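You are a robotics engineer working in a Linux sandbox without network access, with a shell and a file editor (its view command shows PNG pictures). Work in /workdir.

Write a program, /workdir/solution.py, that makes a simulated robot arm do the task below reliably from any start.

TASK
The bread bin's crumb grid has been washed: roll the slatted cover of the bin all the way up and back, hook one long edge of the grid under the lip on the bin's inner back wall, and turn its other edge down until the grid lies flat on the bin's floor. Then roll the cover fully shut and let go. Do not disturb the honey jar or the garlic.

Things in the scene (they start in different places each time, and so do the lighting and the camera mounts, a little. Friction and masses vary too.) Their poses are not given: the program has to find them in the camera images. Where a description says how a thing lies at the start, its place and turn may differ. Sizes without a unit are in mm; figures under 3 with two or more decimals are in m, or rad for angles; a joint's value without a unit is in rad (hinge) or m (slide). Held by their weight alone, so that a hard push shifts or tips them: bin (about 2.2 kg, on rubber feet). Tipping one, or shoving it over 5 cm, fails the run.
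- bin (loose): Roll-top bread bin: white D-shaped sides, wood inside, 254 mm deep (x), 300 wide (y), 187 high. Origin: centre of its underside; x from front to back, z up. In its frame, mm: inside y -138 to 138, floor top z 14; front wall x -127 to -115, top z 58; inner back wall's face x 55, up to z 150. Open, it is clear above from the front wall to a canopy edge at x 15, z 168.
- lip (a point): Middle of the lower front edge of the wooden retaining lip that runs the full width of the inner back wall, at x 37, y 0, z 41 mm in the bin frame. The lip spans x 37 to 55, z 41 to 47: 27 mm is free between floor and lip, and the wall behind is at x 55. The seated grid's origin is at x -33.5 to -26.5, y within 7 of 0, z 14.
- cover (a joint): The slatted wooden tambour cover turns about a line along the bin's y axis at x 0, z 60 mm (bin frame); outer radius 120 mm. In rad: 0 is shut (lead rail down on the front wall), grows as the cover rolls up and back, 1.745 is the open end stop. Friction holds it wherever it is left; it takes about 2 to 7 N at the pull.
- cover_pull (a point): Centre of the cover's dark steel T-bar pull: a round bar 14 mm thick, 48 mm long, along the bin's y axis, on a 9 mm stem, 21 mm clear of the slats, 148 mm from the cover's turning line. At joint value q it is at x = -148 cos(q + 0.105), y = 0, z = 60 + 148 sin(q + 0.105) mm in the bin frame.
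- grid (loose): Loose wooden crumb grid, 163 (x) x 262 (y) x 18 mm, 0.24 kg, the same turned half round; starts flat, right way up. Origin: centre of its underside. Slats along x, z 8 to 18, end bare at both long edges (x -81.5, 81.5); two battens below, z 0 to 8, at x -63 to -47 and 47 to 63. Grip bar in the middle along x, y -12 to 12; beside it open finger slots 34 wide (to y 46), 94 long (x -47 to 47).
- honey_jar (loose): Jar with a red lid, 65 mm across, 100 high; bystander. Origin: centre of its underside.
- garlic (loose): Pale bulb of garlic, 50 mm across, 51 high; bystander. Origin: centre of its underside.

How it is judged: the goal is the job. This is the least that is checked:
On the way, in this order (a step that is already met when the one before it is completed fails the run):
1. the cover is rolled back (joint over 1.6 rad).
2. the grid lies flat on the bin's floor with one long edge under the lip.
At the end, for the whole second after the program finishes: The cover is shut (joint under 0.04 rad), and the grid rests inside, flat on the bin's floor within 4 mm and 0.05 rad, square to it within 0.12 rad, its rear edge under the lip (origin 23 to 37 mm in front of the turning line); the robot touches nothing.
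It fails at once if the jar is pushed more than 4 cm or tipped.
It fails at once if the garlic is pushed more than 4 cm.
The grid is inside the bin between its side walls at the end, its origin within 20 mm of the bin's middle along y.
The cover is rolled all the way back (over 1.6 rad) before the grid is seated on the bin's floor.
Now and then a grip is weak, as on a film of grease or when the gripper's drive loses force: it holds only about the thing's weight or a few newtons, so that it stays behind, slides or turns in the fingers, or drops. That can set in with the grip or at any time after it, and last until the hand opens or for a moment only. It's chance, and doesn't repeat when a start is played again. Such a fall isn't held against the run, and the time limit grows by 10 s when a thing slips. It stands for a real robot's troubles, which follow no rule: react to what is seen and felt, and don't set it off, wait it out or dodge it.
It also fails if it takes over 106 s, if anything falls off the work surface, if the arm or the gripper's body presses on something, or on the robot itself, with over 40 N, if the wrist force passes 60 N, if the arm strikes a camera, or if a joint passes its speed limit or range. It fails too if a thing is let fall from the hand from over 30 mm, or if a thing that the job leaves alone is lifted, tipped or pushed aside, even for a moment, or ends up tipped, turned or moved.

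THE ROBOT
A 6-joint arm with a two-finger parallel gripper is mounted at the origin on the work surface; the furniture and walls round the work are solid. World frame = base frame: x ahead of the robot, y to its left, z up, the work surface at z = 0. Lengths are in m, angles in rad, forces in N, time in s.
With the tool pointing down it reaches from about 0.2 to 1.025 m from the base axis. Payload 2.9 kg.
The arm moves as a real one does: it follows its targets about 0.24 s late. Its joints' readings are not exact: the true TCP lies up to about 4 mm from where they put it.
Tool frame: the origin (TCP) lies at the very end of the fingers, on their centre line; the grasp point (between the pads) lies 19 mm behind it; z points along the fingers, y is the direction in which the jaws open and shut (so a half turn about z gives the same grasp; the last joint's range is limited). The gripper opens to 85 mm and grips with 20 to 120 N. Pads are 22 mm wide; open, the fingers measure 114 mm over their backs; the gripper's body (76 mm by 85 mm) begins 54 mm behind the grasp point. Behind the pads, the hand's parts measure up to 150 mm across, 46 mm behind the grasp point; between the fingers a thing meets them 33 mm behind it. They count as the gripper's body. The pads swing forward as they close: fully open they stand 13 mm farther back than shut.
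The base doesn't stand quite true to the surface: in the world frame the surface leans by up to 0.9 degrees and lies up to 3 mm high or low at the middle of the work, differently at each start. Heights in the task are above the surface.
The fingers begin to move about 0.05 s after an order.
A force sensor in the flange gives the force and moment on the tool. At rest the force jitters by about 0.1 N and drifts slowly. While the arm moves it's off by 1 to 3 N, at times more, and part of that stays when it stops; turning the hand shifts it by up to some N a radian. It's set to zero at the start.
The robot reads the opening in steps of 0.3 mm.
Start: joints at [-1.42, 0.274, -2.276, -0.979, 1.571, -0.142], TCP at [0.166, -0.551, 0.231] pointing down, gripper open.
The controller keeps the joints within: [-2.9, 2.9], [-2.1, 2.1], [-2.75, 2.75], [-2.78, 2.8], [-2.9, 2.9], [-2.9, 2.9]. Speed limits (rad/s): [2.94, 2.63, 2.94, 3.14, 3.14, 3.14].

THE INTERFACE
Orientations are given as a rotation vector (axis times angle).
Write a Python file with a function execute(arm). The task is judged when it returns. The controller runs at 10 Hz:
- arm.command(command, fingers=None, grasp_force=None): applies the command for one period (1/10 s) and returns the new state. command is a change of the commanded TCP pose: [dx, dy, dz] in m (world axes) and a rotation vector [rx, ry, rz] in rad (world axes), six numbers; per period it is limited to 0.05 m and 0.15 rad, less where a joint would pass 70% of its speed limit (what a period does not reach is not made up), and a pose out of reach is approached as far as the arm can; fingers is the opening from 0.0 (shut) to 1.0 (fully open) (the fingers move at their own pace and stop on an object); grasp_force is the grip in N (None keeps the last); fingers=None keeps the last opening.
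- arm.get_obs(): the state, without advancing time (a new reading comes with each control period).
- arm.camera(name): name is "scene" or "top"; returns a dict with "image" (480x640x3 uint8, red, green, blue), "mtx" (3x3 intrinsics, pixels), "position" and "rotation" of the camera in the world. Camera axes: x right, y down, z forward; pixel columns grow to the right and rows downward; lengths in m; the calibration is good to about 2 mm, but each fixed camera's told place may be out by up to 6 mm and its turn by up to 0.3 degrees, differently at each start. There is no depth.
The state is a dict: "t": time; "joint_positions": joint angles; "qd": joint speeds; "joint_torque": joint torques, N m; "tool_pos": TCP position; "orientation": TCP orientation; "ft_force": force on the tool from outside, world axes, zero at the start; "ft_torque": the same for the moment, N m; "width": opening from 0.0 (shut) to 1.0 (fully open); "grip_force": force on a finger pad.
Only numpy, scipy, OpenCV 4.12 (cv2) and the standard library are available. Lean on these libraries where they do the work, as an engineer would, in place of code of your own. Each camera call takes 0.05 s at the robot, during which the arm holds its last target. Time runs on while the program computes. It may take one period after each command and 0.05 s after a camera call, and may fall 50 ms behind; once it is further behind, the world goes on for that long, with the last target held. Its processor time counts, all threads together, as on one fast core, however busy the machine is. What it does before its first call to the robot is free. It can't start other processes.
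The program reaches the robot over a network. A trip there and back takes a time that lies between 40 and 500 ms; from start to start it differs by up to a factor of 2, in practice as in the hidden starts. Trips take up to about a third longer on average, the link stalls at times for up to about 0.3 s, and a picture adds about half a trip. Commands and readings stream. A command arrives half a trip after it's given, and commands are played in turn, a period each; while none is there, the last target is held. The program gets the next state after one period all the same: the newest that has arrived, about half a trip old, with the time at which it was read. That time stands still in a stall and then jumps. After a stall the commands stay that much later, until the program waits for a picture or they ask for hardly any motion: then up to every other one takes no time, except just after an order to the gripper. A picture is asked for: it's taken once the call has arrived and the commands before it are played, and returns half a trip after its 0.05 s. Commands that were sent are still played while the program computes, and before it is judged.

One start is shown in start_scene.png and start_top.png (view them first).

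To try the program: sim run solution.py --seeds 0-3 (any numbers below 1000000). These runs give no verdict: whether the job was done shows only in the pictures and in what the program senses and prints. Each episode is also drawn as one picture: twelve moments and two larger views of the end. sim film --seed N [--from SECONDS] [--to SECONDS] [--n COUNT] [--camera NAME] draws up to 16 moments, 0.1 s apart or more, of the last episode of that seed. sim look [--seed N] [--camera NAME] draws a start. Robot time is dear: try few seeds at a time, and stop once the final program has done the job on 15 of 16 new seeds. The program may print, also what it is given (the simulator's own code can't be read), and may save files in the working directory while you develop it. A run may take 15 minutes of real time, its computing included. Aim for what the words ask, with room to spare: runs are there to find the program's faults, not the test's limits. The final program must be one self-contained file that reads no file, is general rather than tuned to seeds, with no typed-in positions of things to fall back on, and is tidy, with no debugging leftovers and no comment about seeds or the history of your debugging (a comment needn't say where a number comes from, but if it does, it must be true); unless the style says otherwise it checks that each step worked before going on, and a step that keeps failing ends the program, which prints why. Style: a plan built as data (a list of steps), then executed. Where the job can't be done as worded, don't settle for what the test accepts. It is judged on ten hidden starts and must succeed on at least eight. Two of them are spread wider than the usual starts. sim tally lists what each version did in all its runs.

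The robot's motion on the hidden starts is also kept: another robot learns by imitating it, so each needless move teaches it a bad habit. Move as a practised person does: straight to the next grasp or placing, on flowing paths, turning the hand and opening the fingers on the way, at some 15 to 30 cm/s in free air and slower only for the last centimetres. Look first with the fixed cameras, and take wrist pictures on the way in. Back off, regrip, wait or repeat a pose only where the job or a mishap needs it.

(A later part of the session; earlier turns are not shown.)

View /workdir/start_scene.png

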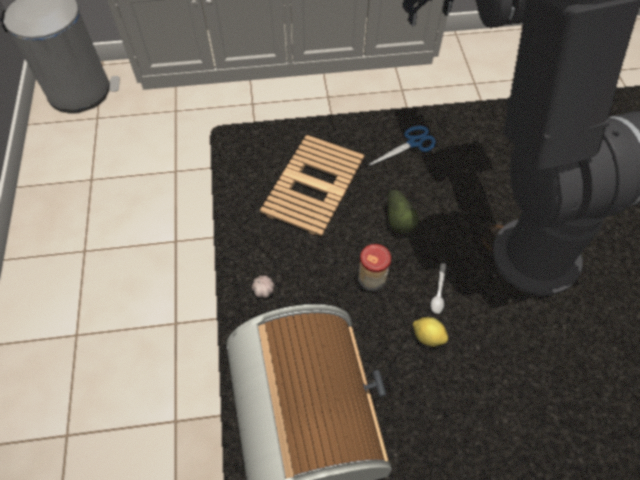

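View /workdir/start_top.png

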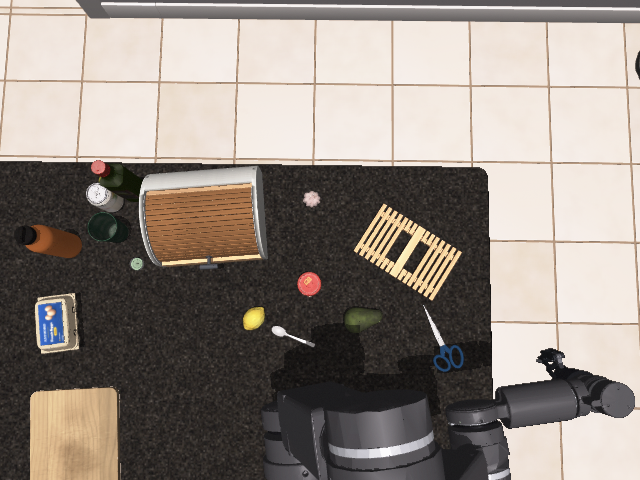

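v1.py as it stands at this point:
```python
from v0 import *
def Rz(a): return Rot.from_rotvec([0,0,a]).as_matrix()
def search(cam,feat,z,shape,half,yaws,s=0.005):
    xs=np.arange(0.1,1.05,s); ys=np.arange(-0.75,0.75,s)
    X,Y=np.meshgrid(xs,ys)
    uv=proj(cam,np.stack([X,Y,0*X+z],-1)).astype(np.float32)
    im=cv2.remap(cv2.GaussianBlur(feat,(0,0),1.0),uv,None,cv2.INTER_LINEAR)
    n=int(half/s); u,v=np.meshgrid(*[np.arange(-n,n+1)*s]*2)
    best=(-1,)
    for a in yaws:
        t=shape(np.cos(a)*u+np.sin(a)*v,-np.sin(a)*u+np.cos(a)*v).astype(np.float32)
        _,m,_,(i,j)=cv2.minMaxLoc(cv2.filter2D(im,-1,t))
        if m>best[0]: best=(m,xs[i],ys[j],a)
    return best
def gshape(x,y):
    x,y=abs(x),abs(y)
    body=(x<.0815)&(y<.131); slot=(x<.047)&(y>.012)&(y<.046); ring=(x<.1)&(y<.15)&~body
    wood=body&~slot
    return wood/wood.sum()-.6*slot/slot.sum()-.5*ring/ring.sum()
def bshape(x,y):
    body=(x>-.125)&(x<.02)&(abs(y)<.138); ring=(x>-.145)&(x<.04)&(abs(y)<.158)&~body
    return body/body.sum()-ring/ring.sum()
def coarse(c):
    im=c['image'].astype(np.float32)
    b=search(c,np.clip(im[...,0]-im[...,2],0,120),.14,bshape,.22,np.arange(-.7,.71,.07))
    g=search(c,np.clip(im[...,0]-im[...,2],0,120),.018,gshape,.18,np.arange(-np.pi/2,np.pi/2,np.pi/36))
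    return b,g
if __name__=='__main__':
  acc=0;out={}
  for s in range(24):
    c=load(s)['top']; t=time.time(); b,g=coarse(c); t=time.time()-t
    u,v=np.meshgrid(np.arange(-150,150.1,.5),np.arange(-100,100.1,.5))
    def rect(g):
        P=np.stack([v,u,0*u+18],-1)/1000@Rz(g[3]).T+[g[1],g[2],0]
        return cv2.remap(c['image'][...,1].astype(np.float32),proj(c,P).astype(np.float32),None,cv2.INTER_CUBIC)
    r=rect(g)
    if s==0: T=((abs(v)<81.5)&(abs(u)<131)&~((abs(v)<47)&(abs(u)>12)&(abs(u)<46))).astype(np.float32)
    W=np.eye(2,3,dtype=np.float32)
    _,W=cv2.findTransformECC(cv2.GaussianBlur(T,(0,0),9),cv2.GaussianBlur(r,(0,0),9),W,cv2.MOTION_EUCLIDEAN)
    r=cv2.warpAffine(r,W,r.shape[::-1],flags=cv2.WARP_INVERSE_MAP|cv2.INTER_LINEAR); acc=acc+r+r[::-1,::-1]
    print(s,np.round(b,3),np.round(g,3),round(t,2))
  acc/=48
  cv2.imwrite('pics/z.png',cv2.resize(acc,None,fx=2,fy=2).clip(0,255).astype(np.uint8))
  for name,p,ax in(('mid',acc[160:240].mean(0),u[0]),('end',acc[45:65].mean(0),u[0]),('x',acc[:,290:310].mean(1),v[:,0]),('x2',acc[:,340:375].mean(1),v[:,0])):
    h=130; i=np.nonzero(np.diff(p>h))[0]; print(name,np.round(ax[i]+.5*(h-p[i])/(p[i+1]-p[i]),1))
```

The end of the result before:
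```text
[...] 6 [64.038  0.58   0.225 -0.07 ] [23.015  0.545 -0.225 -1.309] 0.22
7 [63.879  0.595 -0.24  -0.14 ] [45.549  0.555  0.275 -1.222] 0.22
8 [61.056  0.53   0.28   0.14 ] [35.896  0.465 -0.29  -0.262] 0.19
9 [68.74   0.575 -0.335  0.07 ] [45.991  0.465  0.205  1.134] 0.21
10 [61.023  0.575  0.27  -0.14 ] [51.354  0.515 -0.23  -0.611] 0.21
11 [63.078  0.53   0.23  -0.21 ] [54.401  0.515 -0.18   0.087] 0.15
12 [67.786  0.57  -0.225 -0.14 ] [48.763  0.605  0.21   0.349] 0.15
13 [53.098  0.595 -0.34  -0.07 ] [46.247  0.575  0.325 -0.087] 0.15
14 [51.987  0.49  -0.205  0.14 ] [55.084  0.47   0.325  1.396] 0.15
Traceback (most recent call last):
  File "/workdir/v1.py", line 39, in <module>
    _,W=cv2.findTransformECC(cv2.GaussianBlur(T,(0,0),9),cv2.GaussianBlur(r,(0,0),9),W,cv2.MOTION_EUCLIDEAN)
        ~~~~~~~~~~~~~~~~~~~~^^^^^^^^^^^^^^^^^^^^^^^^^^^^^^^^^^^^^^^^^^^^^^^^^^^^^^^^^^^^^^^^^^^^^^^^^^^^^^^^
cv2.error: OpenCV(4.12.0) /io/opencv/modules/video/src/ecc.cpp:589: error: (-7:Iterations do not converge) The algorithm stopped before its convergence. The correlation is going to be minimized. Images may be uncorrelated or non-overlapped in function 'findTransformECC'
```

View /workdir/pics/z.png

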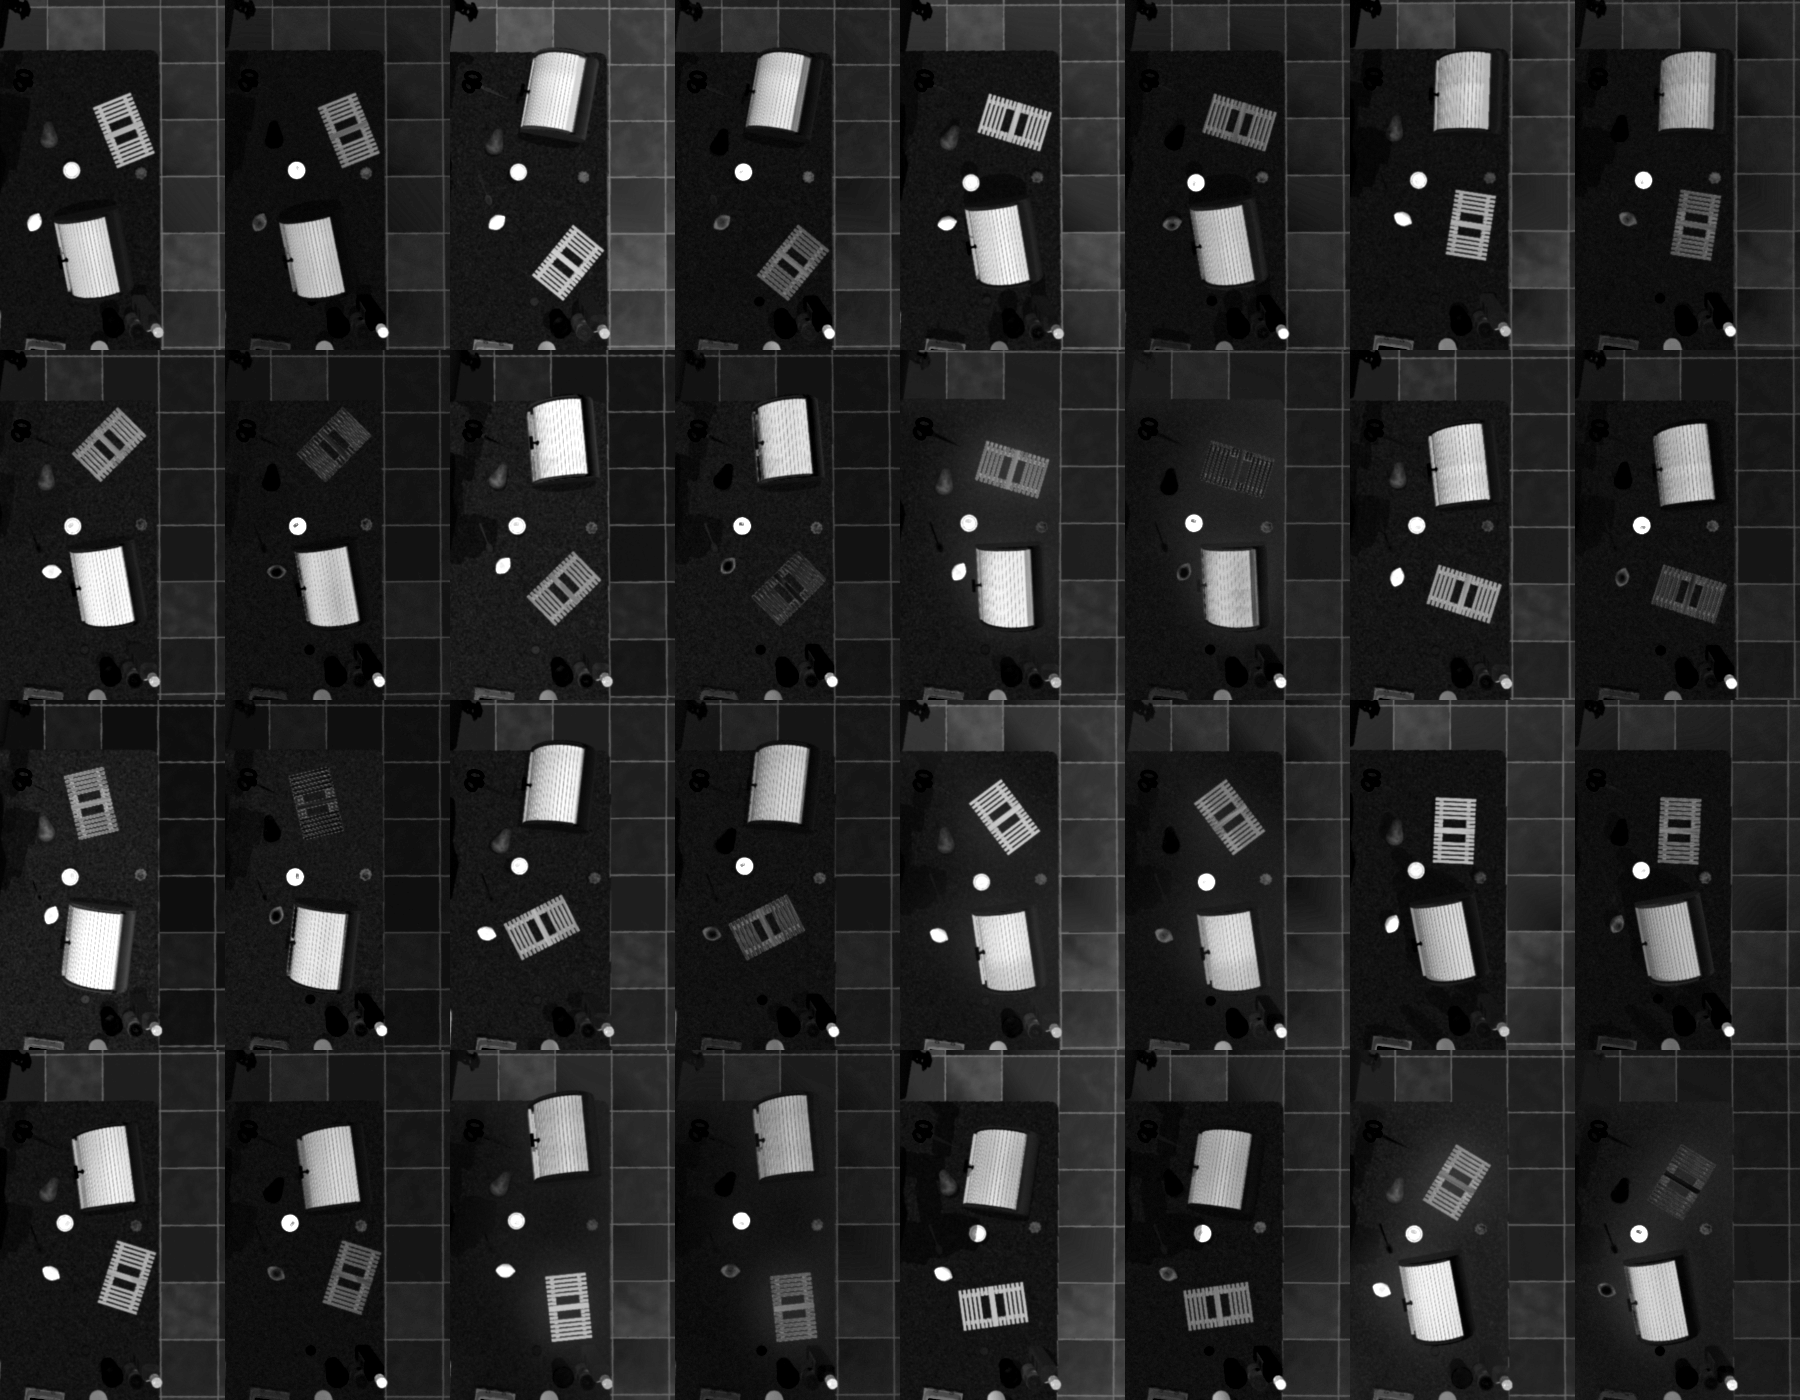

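```bash
cd /workdir; python3 - <<'E'
s=open('v1.py').read()
s=s.replace("""    g=search(c,np.clip(im[...,0]-im[...,2],0,120),""","""    f=np.clip(im[...,0]-im[...,2],0,120)
    box=np.array([[x,y,z] for x in(-.127,.127) for y in(-.15,.15) for z in (0,.15)])@Rz(b[3]).T+[b[1],b[2],0]
    cv2.fillConvexPoly(f,cv2.convexHull(proj(c,box).astype(np.int32)),15)
    g=search(c,f,""")
open('v1.py','w').write(s)
E
python3 v1.py
```

View /workdir/pics/z.png

```text
0 [64.354  0.51   0.29  -0.21 ] [53.724  0.595 -0.18  -0.349] 0.22
1 [62.92  0.57 -0.3   0.21] [58.811  0.57   0.35   0.698] 0.21
2 [64.918  0.55   0.245 -0.14 ] [54.582  0.555 -0.21  -1.309] 0.21
3 [57.042  0.605 -0.315  0.   ] [50.346  0.58   0.2    0.175] 0.21
4 [68.668  0.57   0.215 -0.14 ] [39.009  0.535 -0.325  0.785] 0.22
5 [69.701  0.585 -0.33  -0.07 ] [37.686  0.555  0.25   0.785] 0.23
6 [64.038  0.58   0.225 -0.07 ] [23.015  0.545 -0.225 -1.309] 0.22
7 [63.879  0.595 -0.24  -0.14 ] [45.549  0.555  0.275 -1.222] 0.22
8 [61.056  0.53   0.28   0.14 ] [35.896  0.465 -0.29  -0.262] 0.21
9 [68.74   0.575 -0.335  0.07 ] [45.991  0.465  0.205  1.134] 0.21
10 [61.023  0.575  0.27  -0.14 ] [51.354  0.515 -0.23  -0.611] 0.21
11 [63.078  0.53   0.23  -0.21 ] [54.401  0.515 -0.18   0.087] 0.21
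12 [67.786  0.57  -0.225 -0.14 ] [48.763  0.605  0.21   0.349] 0.22
13 [53.098  0.595 -0.34  -0.07 ] [46.247  0.575  0.325 -0.087] 0.22
14 [51.987  0.49  -0.205  0.14 ] [55.084  0.47   0.325  1.396] 0.22
15 [69.457  0.485  0.265 -0.14 ] [28.442  0.525 -0.17   0.524] 0.22
16 [ 7.1492e+01  5.5000e-01 -2.5000e-01 -7.0000e-02] [45.352  0.565  0.14  -1.484] 0.21
17 [51.351  0.625  0.23  -0.07 ] [48.483  0.615 -0.29   0.087] 0.22
18 [63.741  0.565 -0.29  -0.21 ] [54.385  0.555  0.24  -0.698] 0.21
19 [67.071  0.57  -0.335 -0.21 ] [48.633  0.555  0.19   0.96 ] 0.22
20 [49.299  0.615 -0.24   0.   ] [55.948  0.45   0.21  -1.047] 0.22
21 [66.722  0.625  0.26  -0.14 ] [46.707  0.555 -0.205 -1.134] 0.22
22 [69.758  0.585 -0.295  0.   ] [30.015  0.555  0.25  -0.175] 0.22
23 [54.121  0.555  0.23  -0.14 ] [57.615  0.485 -0.315 -0.436] 0.22
mid [-130.6 -118.7 -112.4 -100.6  -94.3  -82.5  -76.2  -64.4  -58.1  -46.3
  -11.7   11.7   46.3   58.1   64.4   76.2   82.5   94.3  100.6  112.4
  118.7  130.6]
end [-130.6 -118.8 -112.4 -100.7  -94.3  -82.5  -76.2  -64.4  -58.2  -46.4
  -42.5  -31.5  -26.1  -15.   -11.6   11.6   14.9   26.    31.4   42.4
   46.4   58.1   64.4   76.2   82.5   94.3  100.6  112.4  118.8  130.6]
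x [-81.2  81.2]
x2 [-80.4 -47.2  47.2  80.4]
```

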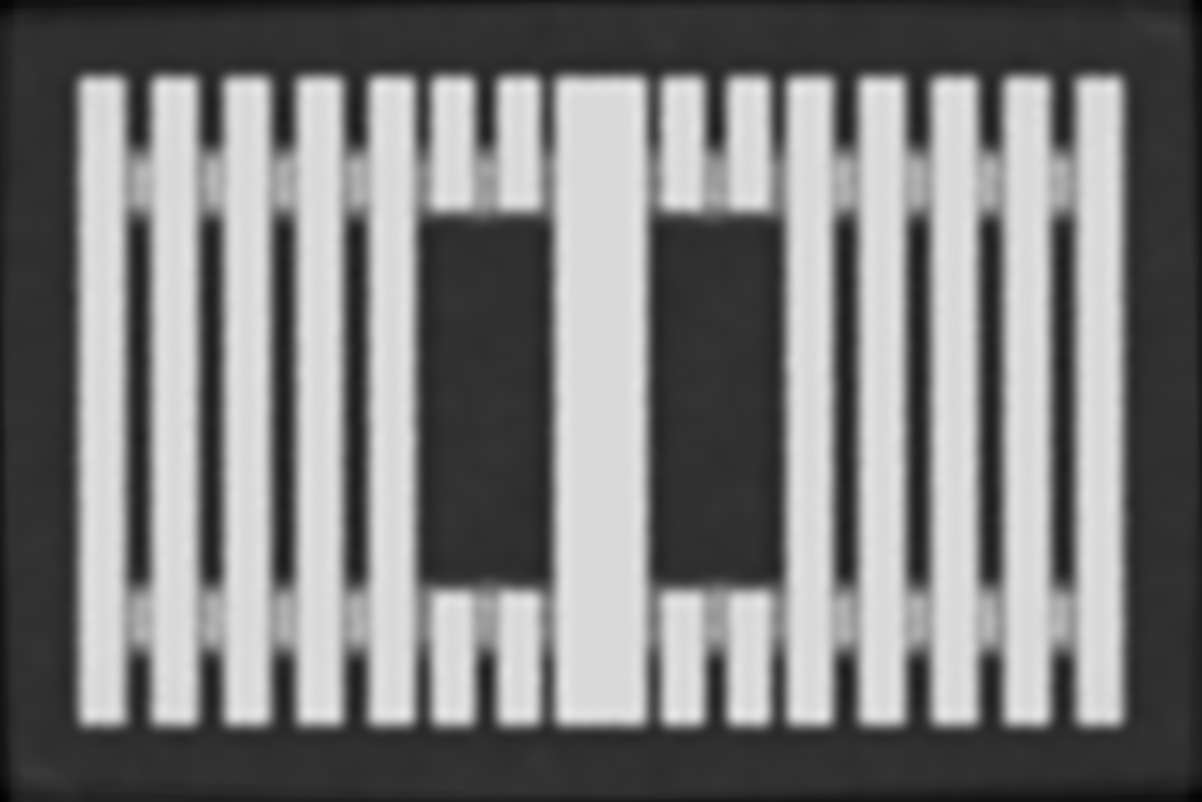

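```bash
cd /workdir; cat > v2.py <<'E'
from v1 import *
def arc(r,y,a0,a1,n=40):
    a=np.linspace(a0,a1,n); return np.stack([-r*np.cos(a),0*a+y,60+r*np.sin(a)],-1)
def line(p,q,n=30): return np.linspace(p,q,n)
def model():
    L=[]
    for s in(-1,1):
        L+=[arc(127,150*s,0,np.pi),arc(120,138*s,0,1.8),line([-127,150*s,0],[127,150*s,0]),line([-127,150*s,0],[-127,150*s,60],6),line([127,150*s,0],[127,150*s,60],6)]
    L+=[line([-127,-138,58],[-127,138,58]),line([15,-138,168],[15,138,168]),line([-147,-24,75.5],[-147,24,75.5],6)]
    return np.vstack(L)/1000
ims=[]
for s in (3,6,1):
    d=load(s); b,g=coarse(d['top'])
    P=model()@Rz(b[3]).T+[b[1],b[2],0]
    row=[]
    for n,h,k in(('top',90,5),('scene',112.5,4)):
        c=proj(d[n],np.array([b[1],b[2],.08])); im=crop(d[n]['image'],c,int(h),k); im=cv2.copyMakeBorder(im,0,900-im.shape[0],0,900-im.shape[0],0)
        for p in (proj(d[n],P)-c+int(h))*k+(k-1)/2: cv2.circle(im,tuple(np.round(p).astype(int)),2,(255,0,0),-1)
        row.append(im)
    ims.append(np.vstack(row))
cv2.imwrite('pics/z.png',np.hstack(ims[:2]))
E
python3 v2.py
```

View /workdir/pics/z.png

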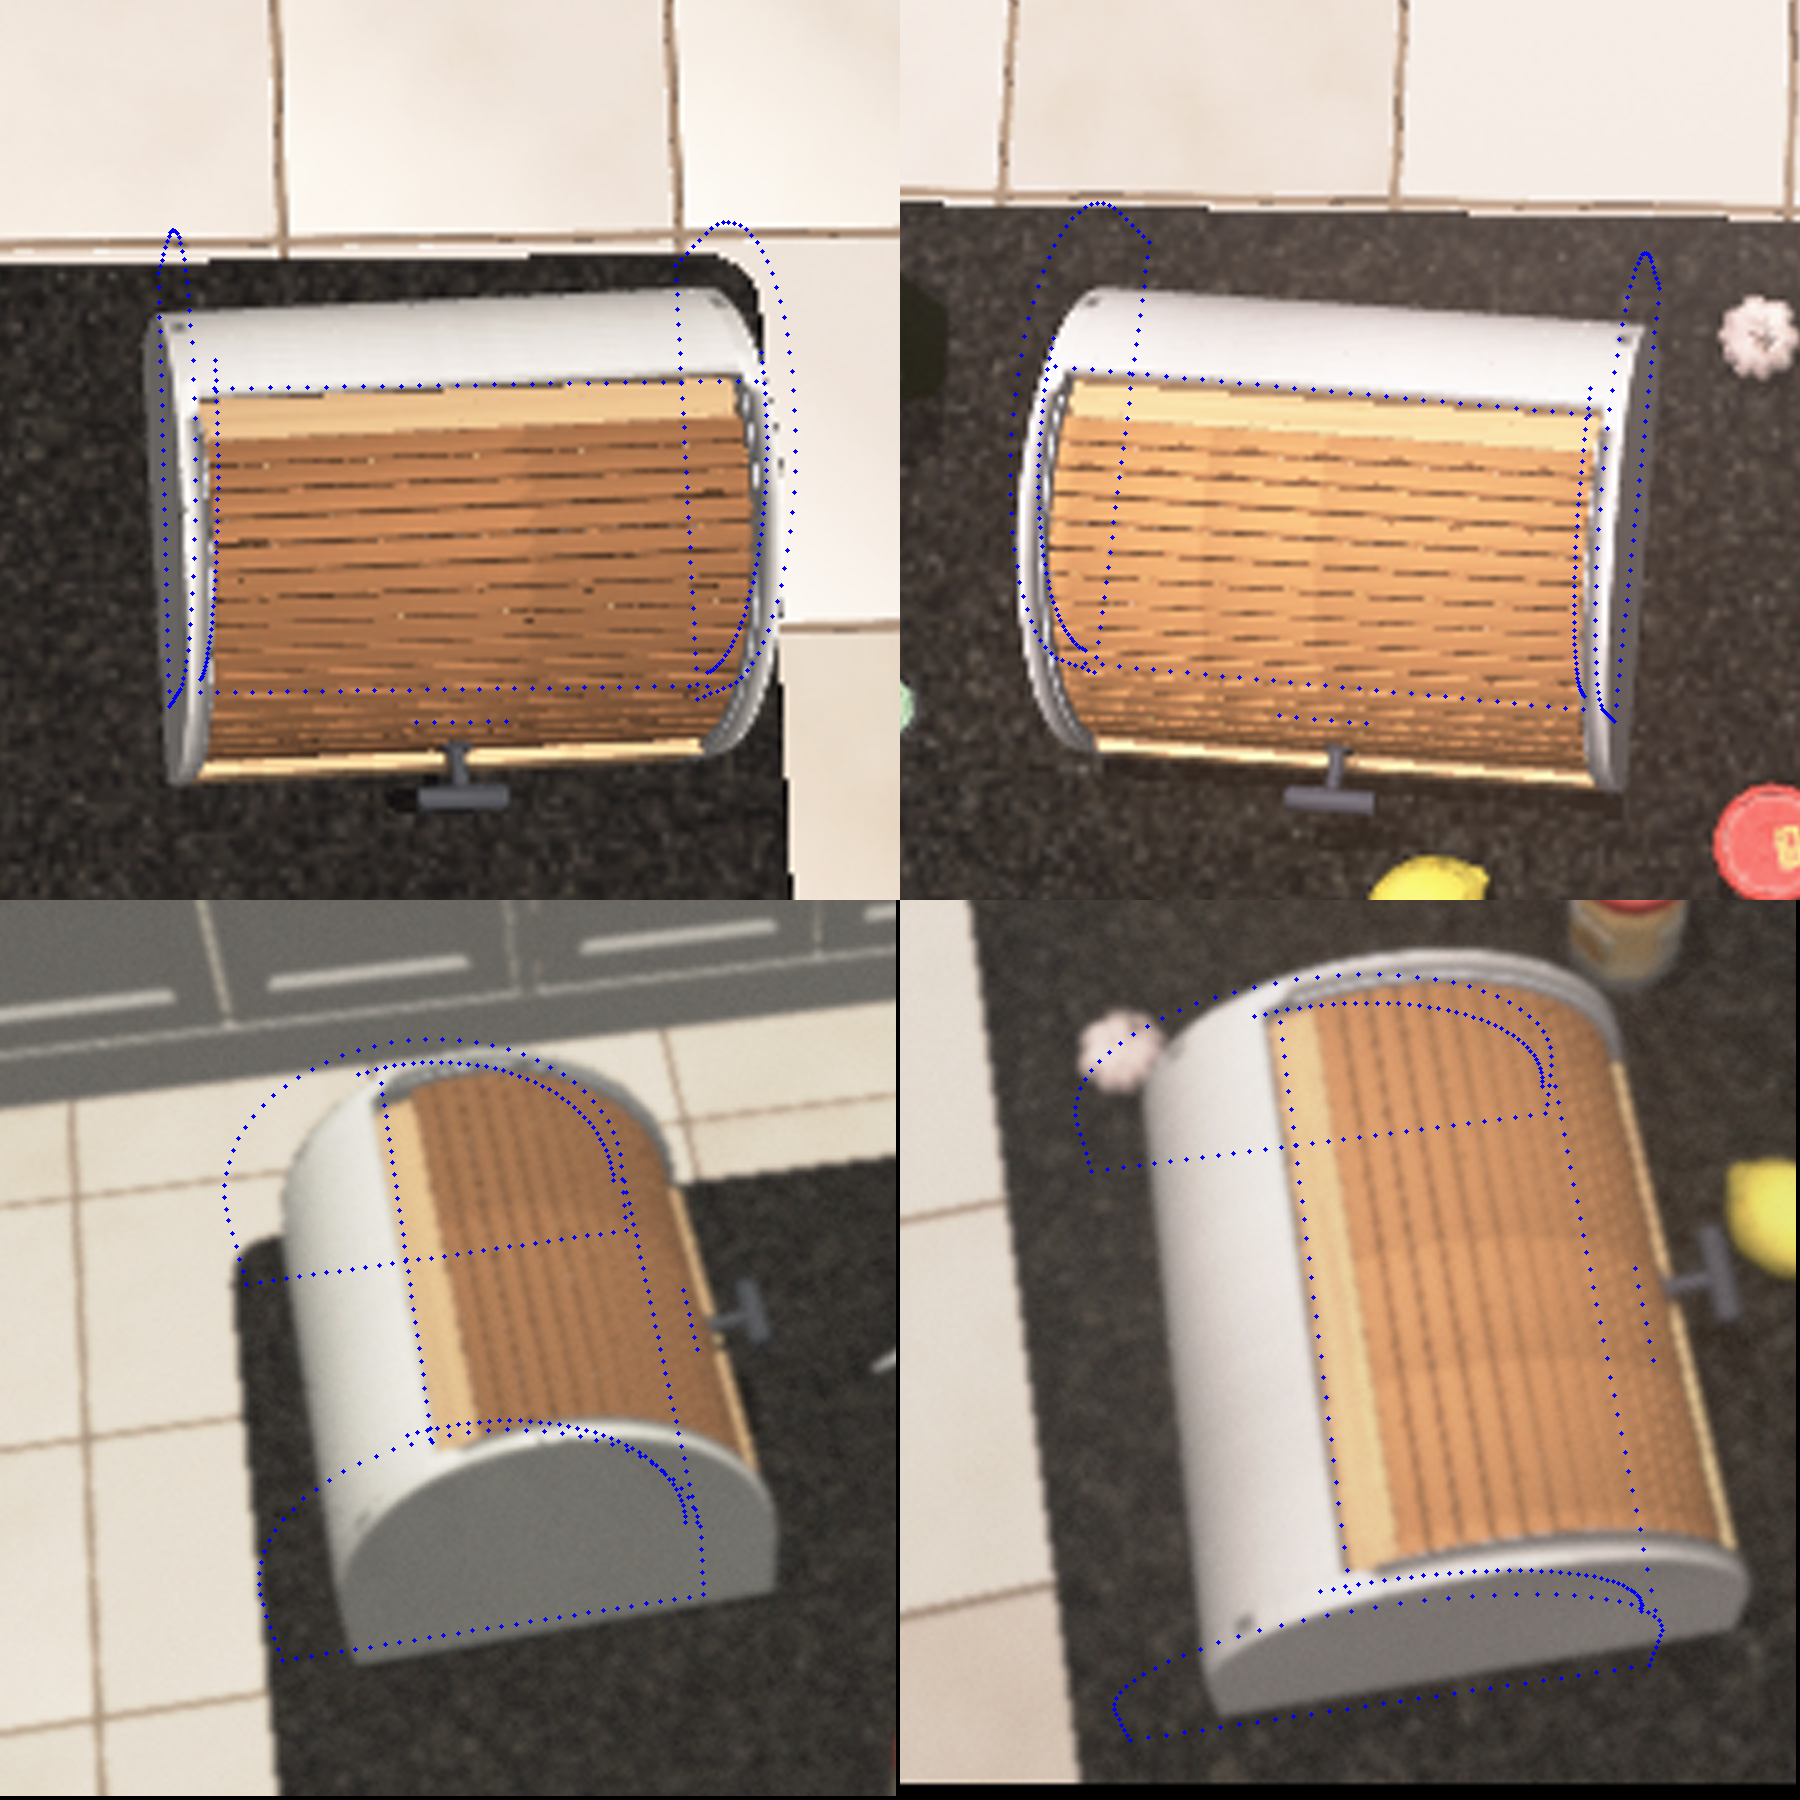

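```bash
cd /workdir; sed -i 's/body=(x>-.125)&(x<.02)&(abs(y)<.138); ring=(x>-.145)&(x<.04)/body=(x>-.135)\&(x<.06)\&(abs(y)<.138); ring=(x>-.155)\&(x<.08)/' v1.py
cat > v3.py <<'E'
from v1 import *
from scipy.optimize import least_squares
def arc(r,y,a0,a1,n):
    a=np.linspace(a0,a1,n); rad=np.stack([-np.cos(a),0*a,np.sin(a)],-1)
    return rad*r+[0,y,60], np.stack([np.sin(a),0*a,np.cos(a)],-1), rad
def line(p,q,n): 
    P=np.linspace(p,q,n); return P,np.tile(np.subtract(q,p)/np.linalg.norm(np.subtract(q,p)),(n,1))
DIM=dict(R=127.,W=150.,Wi=138.,Rc=120.,Rn=127.,sx=55.,sz=173.,fx=-127.,zb=2.,Rb=127.,Wb=150.)
def bin_edges(eye,D):
    """name, P, T, out, channel"""
    E=[]
    for s in(-1,1):
        ey=np.array([0,s,0.])
        if eye[1]*s>150:   # side face seen
            P,T=line([-115,D['Wb']*s,D['zb']],[115,D['Wb']*s,D['zb']],24); E.append(('foot',P,T,ey-[0,0,1],0))
            P,T,r=arc(D['Rn'],D['Wi']*s,.5,1.85,20); E.append(('near',P,T,ey,1))
            if eye[1]*s>300:
              for sx in(-1,1):
                P,T=line([D['Rb']*sx,D['Wb']*s,10],[D['Rb']*sx,D['Wb']*s,55],5)
                if eye[0]*sx<100: E.append(('corner',P,T,np.array([sx,0,0.]),0))
        elif eye[1]*s<130:
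            P,T,r=arc(D['R'],D['W']*s,.4,2.7,30); k=((eye-P)*r).sum(1)>.3*np.linalg.norm(eye-P,axis=1); E.append(('rim',P[k],T[k],ey+r[k],0))
            P,T,r=arc(D['Rc'],D['Wi']*s,.5,1.7,20); E.append(('far',P,T,ey+r,1))
    P,T=line([D['sx'],-125,D['sz']],[D['sx'],125,D['sz']],24); E.append(('shell',P,T,np.array([1.,0,0]),1))
    d=np.hypot(eye[0],eye[2]-60); a=np.arctan2(eye[2]-60,-eye[0])+np.arccos(127/d)
    p=np.array([-np.cos(a),0,np.sin(a)])*D['Rb']+[0,0,60] if a<np.pi else np.array([D['Rb'],0,60.])
    P,T=line(p-[0,135,0],p+[0,135,0],24); E.append(('back',P,T,np.array([1.,0,0]),0))
    P,T=line([D['fx'],-125,58],[D['fx'],125,58],26); k=abs(P[:,1])>35; E.append(('front',P[k],T[k],np.array([-1.,0,0]),0))
    return E
def chans(c):
    im=c['image'].astype(np.float32)
    return [im[...,1],im[...,0]-im[...,2]]
def measure(c,ch,P,T,O,r):
    uv=proj(c,P); t=proj(c,P+T*1e-3)-uv; t/=np.linalg.norm(t,axis=1)[:,None]
    n=np.stack([-t[:,1],t[:,0]],1); n*=np.sign(((proj(c,P+O*1e-3)-uv)*n).sum(1))[:,None]
    s=np.arange(-r-1,r+1.01,.25)
    pr=0
    for o in(-1.5,-.5,.5,1.5):
        m=(uv[:,None]+o*t[:,None]+s[None,:,None]*n[:,None]).astype(np.float32)
        pr=pr+cv2.remap(ch,m,None,cv2.INTER_LINEAR,borderMode=cv2.BORDER_REPLICATE)/4
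    g=cv2.GaussianBlur(pr[:,:-4]-pr[:,4:],(0,1),1.5); s=s[2:-2]
    i=g[:,1:-1].argmax(1)+1; j=np.arange(len(i)); a,b,d=g[j,i-1],g[j,i],g[j,i+1]
    off=s[i]+.25*np.clip(.5*(a-d)/(a-2*b+d-1e-6),-1,1)
    ok=(b>8)&(abs(off)<r)&(uv[:,1]<476)
    return uv+off[:,None]*n,n,ok
def obs(d,p,D,r,ch):
    out=[]
    for k,nm in enumerate(('top','scene')):
        c=d[nm]; R,t=pose(p,k); eye=(c['position']-t)@R*1000
        for i,(name,P,T,O,h) in enumerate(bin_edges(eye,D)):
            uv,n,ok=measure(c,ch[k][h],P/1000@R.T+t,T@R.T,O@R.T,r)
            out.append((k,i,name,uv,n,ok,eye,P))
    return out
def pose(p,k):
    # x y z yaw rx ry, scene offset xyz, scene yaw
    return Rot.from_rotvec([p[4],p[5],0]).as_matrix()@Rz(p[3]+k*p[9]),p[:3]+k*p[6:9]
def res(d,p,ob,D=None,cat=True):
    o=[];M={};PS=[pose(p,0),pose(p,1)]
    for k,i,name,uv,n,ok,eye,P in ob:
        if D is not None:
            if k not in M: M[k]=bin_edges(eye,D)
            if len(M[k][i][1])==len(P): P=M[k][i][1]
        R,t=PS[k]
        o.append((((proj(d[('top','scene')[k]],P/1000@R.T+t)-uv)*n).sum(1))[ok])
    return np.concatenate(o) if cat else o
sig=np.array([1,1,.004,1,.008,.008,.006,.006,.004,.004])
def fit(d,D,p=None):
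    ch=[chans(d['top']),chans(d['scene'])]
    if p is None:
        b,g=coarse(d['top']); p=np.array([b[1],b[2],0,b[3],0,0,0,0,0,0.]); rs=(8,6,3,1.5,1.5)
    else: rs=(1.5,)
    m=np.array([0,0,1,0,1,1,1,1,1,1])
    for r in rs:
        ob=obs(d,p,D,r,ch)
        p=least_squares(lambda p:np.r_[res(d,p,ob),p*m/sig*.3*(r/1.5)],p,loss='soft_l1',f_scale=r/5,x_scale=.001).x
    return p,ob
if __name__=='__main__':
    S={}; ds=[load(s) for s in range(24)]; ps=[];st={}
    for s,d in enumerate(ds):
        p,ob=fit(d,DIM); ps.append(p); rr=res(d,p,ob,cat=False)
        print(s,np.round(p*1000,1),np.round(np.concatenate(rr).std(),2))
        for o,r in zip(ob,rr):
            if len(r)>3: st.setdefault((o[0],o[2],p[1]>0),[]).append((np.median(r),r.std(),o[5].mean()))
    for k in sorted(st): a=np.array(st[k]); print(k,len(a),'bias %.2f +- %.2f  scatter %.2f found %.2f'%(a[:,0].mean(),a[:,0].std(),a[:,1].mean(),a[:,2].mean()))
    pickle.dump(ps,open('data/ps.pkl','wb'))
    ims=[]
    for s in (3,6):
        d=ds[s];p,ob=fit(d,DIM,ps[s]);row=[]
        for kk,(n,h,k) in enumerate((('top',90,5),('scene',112,4))):
            R,t=pose(p,kk)
            c=proj(d[n],t+[0,0,.08]); im=crop(d[n]['image'],c,h,k); im=cv2.copyMakeBorder(im,0,900-im.shape[0],0,900-im.shape[0],0)
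            for o in ob:
                if o[0]==kk:
                  for q in (proj(d[n],o[7]/1000@R.T+t)-c+h)*k+(k-1)/2: cv2.circle(im,tuple(np.round(q).astype(int)),2,(255,0,0),-1)
            row.append(im)
        ims.append(np.vstack(row))
    cv2.imwrite('pics/z.png',np.hstack(ims))
E
time python3 v3.py
```

View /workdir/pics/z.png

```text
0 [ 466.6  291.6   -1.  -197.8   10.4   14.4  -12.8   -3.2    2.7    0.9] 0.39
1 [ 5.318e+02 -3.024e+02 -1.670e+01  1.824e+02  1.270e+01  4.000e-01
  1.100e+01 -3.500e+00  1.040e+01 -2.000e+00] 0.49
2 [ 5.049e+02  2.470e+02  4.000e-01 -1.647e+02  2.410e+01  3.900e+00
 -7.400e+00  3.200e+00 -6.200e+00  2.100e+00] 0.43
3 [ 5.660e+02 -3.092e+02 -1.220e+01  3.450e+01  4.900e+00 -3.100e+00
  1.700e+00  1.400e+00  5.700e+00  5.000e-01] 0.42
4 [ 5.248e+02  2.171e+02 -1.190e+01 -1.735e+02  2.000e-01  2.520e+01
  1.000e-01 -5.300e+00  1.300e+01  7.800e+00] 0.38
5 [ 545.4 -321.   -21.6  -86.1   17.4   12.5    4.6   -3.5   15.2    2.7] 0.36
6 [ 5.354e+02  2.210e+02 -4.200e+00 -4.760e+01  4.700e+00  2.300e+01
  3.300e+00 -2.000e-01  5.400e+00 -6.000e-01] 0.41
7 [ 5.536e+02 -2.293e+02 -1.700e+01 -1.109e+02  9.400e+00 -2.300e+00
 -9.700e+00  3.000e-01  7.200e+00  6.000e-01] 0.48
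8 [ 4.852e+02  2.666e+02 -6.500e+00  1.137e+02 -1.200e+00  2.710e+01
  5.900e+00 -2.200e+00  2.000e+00  4.000e-01] 0.45
9 [ 5.308e+02 -3.319e+02 -1.370e+01  1.105e+02 -4.000e-01  2.090e+01
 -1.040e+01  6.000e-01  6.700e+00  2.000e-01] 0.45
10 [ 5.300e+02  2.694e+02 -5.300e+00 -1.427e+02  1.530e+01  1.860e+01
 -1.700e+00 -5.000e-01  5.300e+00  5.000e-01] 0.46
11 [ 488.3  235.   -10.1 -188.6    2.1   -0.9    2.5   -3.1    5.2    2.5] 0.41
12 [ 529.5 -218.8   -8.1 -131.    -1.7   -2.2   -1.4   -6.8    6.2    0.6] 0.38
13 [ 550.  -330.8  -12.6  -95.    10.2   11.7   -9.7   -1.9    8.6   -1.8] 0.34
14 [ 499.  -207.8  -15.6  144.5  -12.9    4.1   -3.4   -9.    -0.     5.2] 0.58
15 [ 4.437e+02  2.666e+02 -6.500e+00 -1.815e+02  2.040e+01  1.350e+01
 -2.700e+00 -6.100e+00 -4.000e-01 -3.200e+00] 0.4
16 [ 5.040e+02 -2.455e+02 -8.500e+00 -6.140e+01 -4.800e+00  1.330e+01
  2.400e+00  9.000e+00  4.000e-01 -3.000e-01] 0.52
17 [582.9 230.1  -8.1 -52.8  14.8  -7.2   8.1  -3.6  12.5   5. ] 0.46
18 [ 527.7 -282.8  -22.5 -171.8   -0.6   -5.2   -5.9   -5.3   13.     2.6] 0.54
19 [ 529.5 -319.8  -17.3 -172.    12.8   -5.    -9.8   -8.6   12.5   -0.9] 0.36
20 [ 5.700e+02 -2.357e+02 -5.000e-01  1.330e+01  2.000e-01  2.400e+00
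 -1.800e+00  5.000e-01  4.000e-01 -6.500e+00] 0.4
21 [ 575.8  257.8   -2.2 -165.3    3.6   18.7   -4.1   -7.1    2.6    3. ] 0.44
22 [ 5.396e+02 -2.906e+02 -9.100e+00  5.850e+01  6.000e-01  2.870e+01
 -7.200e+00  5.000e-01 -2.600e+00 -2.600e+00] 0.44
23 [ 5.129e+02  2.323e+02 -3.800e+00 -1.604e+02  2.900e+00  3.000e-01
 -5.300e+00  3.200e+00  7.000e-01  5.100e+00] 0.48
(0, 'back', np.False_) 13 bias -0.28 +- 0.19  scatter 0.12 found 1.00
(0, 'back', np.True_) 11 bias -0.19 +- 0.13  scatter 0.13 found 0.98
(0, 'corner', np.False_) 2 bias 0.07 +- 0.18  scatter 0.11 found 1.00
(0, 'corner', np.True_) 4 bias 0.04 +- 0.04  scatter 0.07 found 1.00
(0, 'far', np.False_) 13 bias 0.66 +- 0.23  scatter 0.11 found 0.94
(0, 'far', np.True_) 11 bias 0.77 +- 0.07  scatter 0.12 found 0.98
(0, 'foot', np.False_) 13 bias 0.27 +- 0.51  scatter 0.19 found 0.97
(0, 'foot', np.True_) 11 bias -0.18 +- 0.06  scatter 0.09 found 1.00
(0, 'front', np.False_) 13 bias -0.48 +- 0.29  scatter 0.16 found 0.96
(0, 'front', np.True_) 11 bias -0.16 +- 0.13  scatter 0.10 found 1.00
(0, 'near', np.False_) 13 bias 0.20 +- 0.23  scatter 0.10 found 1.00
(0, 'near', np.True_) 11 bias 0.74 +- 0.27  scatter 0.16 found 1.00
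(0, 'rim', np.False_) 13 bias -0.09 +- 0.11  scatter 0.20 found 0.79
(0, 'rim', np.True_) 11 bias -0.15 +- 0.06  scatter 0.16 found 1.00
(0, 'shell', np.False_) 13 bias 0.05 +- 0.17  scatter 0.19 found 1.00
(0, 'shell', np.True_) 11 bias 0.10 +- 0.22  scatter 0.15 found 1.00
(1, 'back', np.False_) 12 bias -0.25 +- 0.21  scatter 0.19 found 0.94
(1, 'back', np.True_) 11 bias -0.18 +- 0.08  scatter 0.13 found 0.99
(1, 'corner', np.False_) 22 bias -0.32 +- 0.23  scatter 0.13 found 1.00
(1, 'corner', np.True_) 16 bias 0.03 +- 0.13  scatter 0.11 found 1.00
(1, 'far', np.False_) 13 bias 0.45 +- 0.19  scatter 0.23 found 1.00
(1, 'far', np.True_) 9 bias 1.29 +- 0.15  scatter 0.12 found 0.69
(1, 'foot', np.False_) 13 bias 0.27 +- 0.16  scatter 0.19 found 1.00
(1, 'foot', np.True_) 9 bias -0.08 +- 0.06  scatter 0.12 found 0.85
(1, 'front', np.False_) 12 bias -0.65 +- 0.26  scatter 0.20 found 0.92
(1, 'front', np.True_) 11 bias -0.43 +- 0.12  scatter 0.12 found 1.00
(1, 'near', np.False_) 13 bias -0.09 +- 0.23  scatter 0.22 found 0.97
(1, 'near', np.True_) 11 bias 0.29 +- 0.06  scatter 0.23 found 1.00
(1, 'rim', np.False_) 11 bias -0.33 +- 0.31  scatter 0.49 found 0.45
(1, 'rim', np.True_) 11 bias 0.01 +- 0.12  scatter 0.18 found 0.99
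(1, 'shell', np.False_) 13 bias -0.04 +- 0.11  scatter 0.15 found 0.98
(1, 'shell', np.True_) 11 bias -0.02 +- 0.06  scatter 0.12 found 1.00

real	0m11.250s
user	0m11.536s
sys	0m0.299s
```

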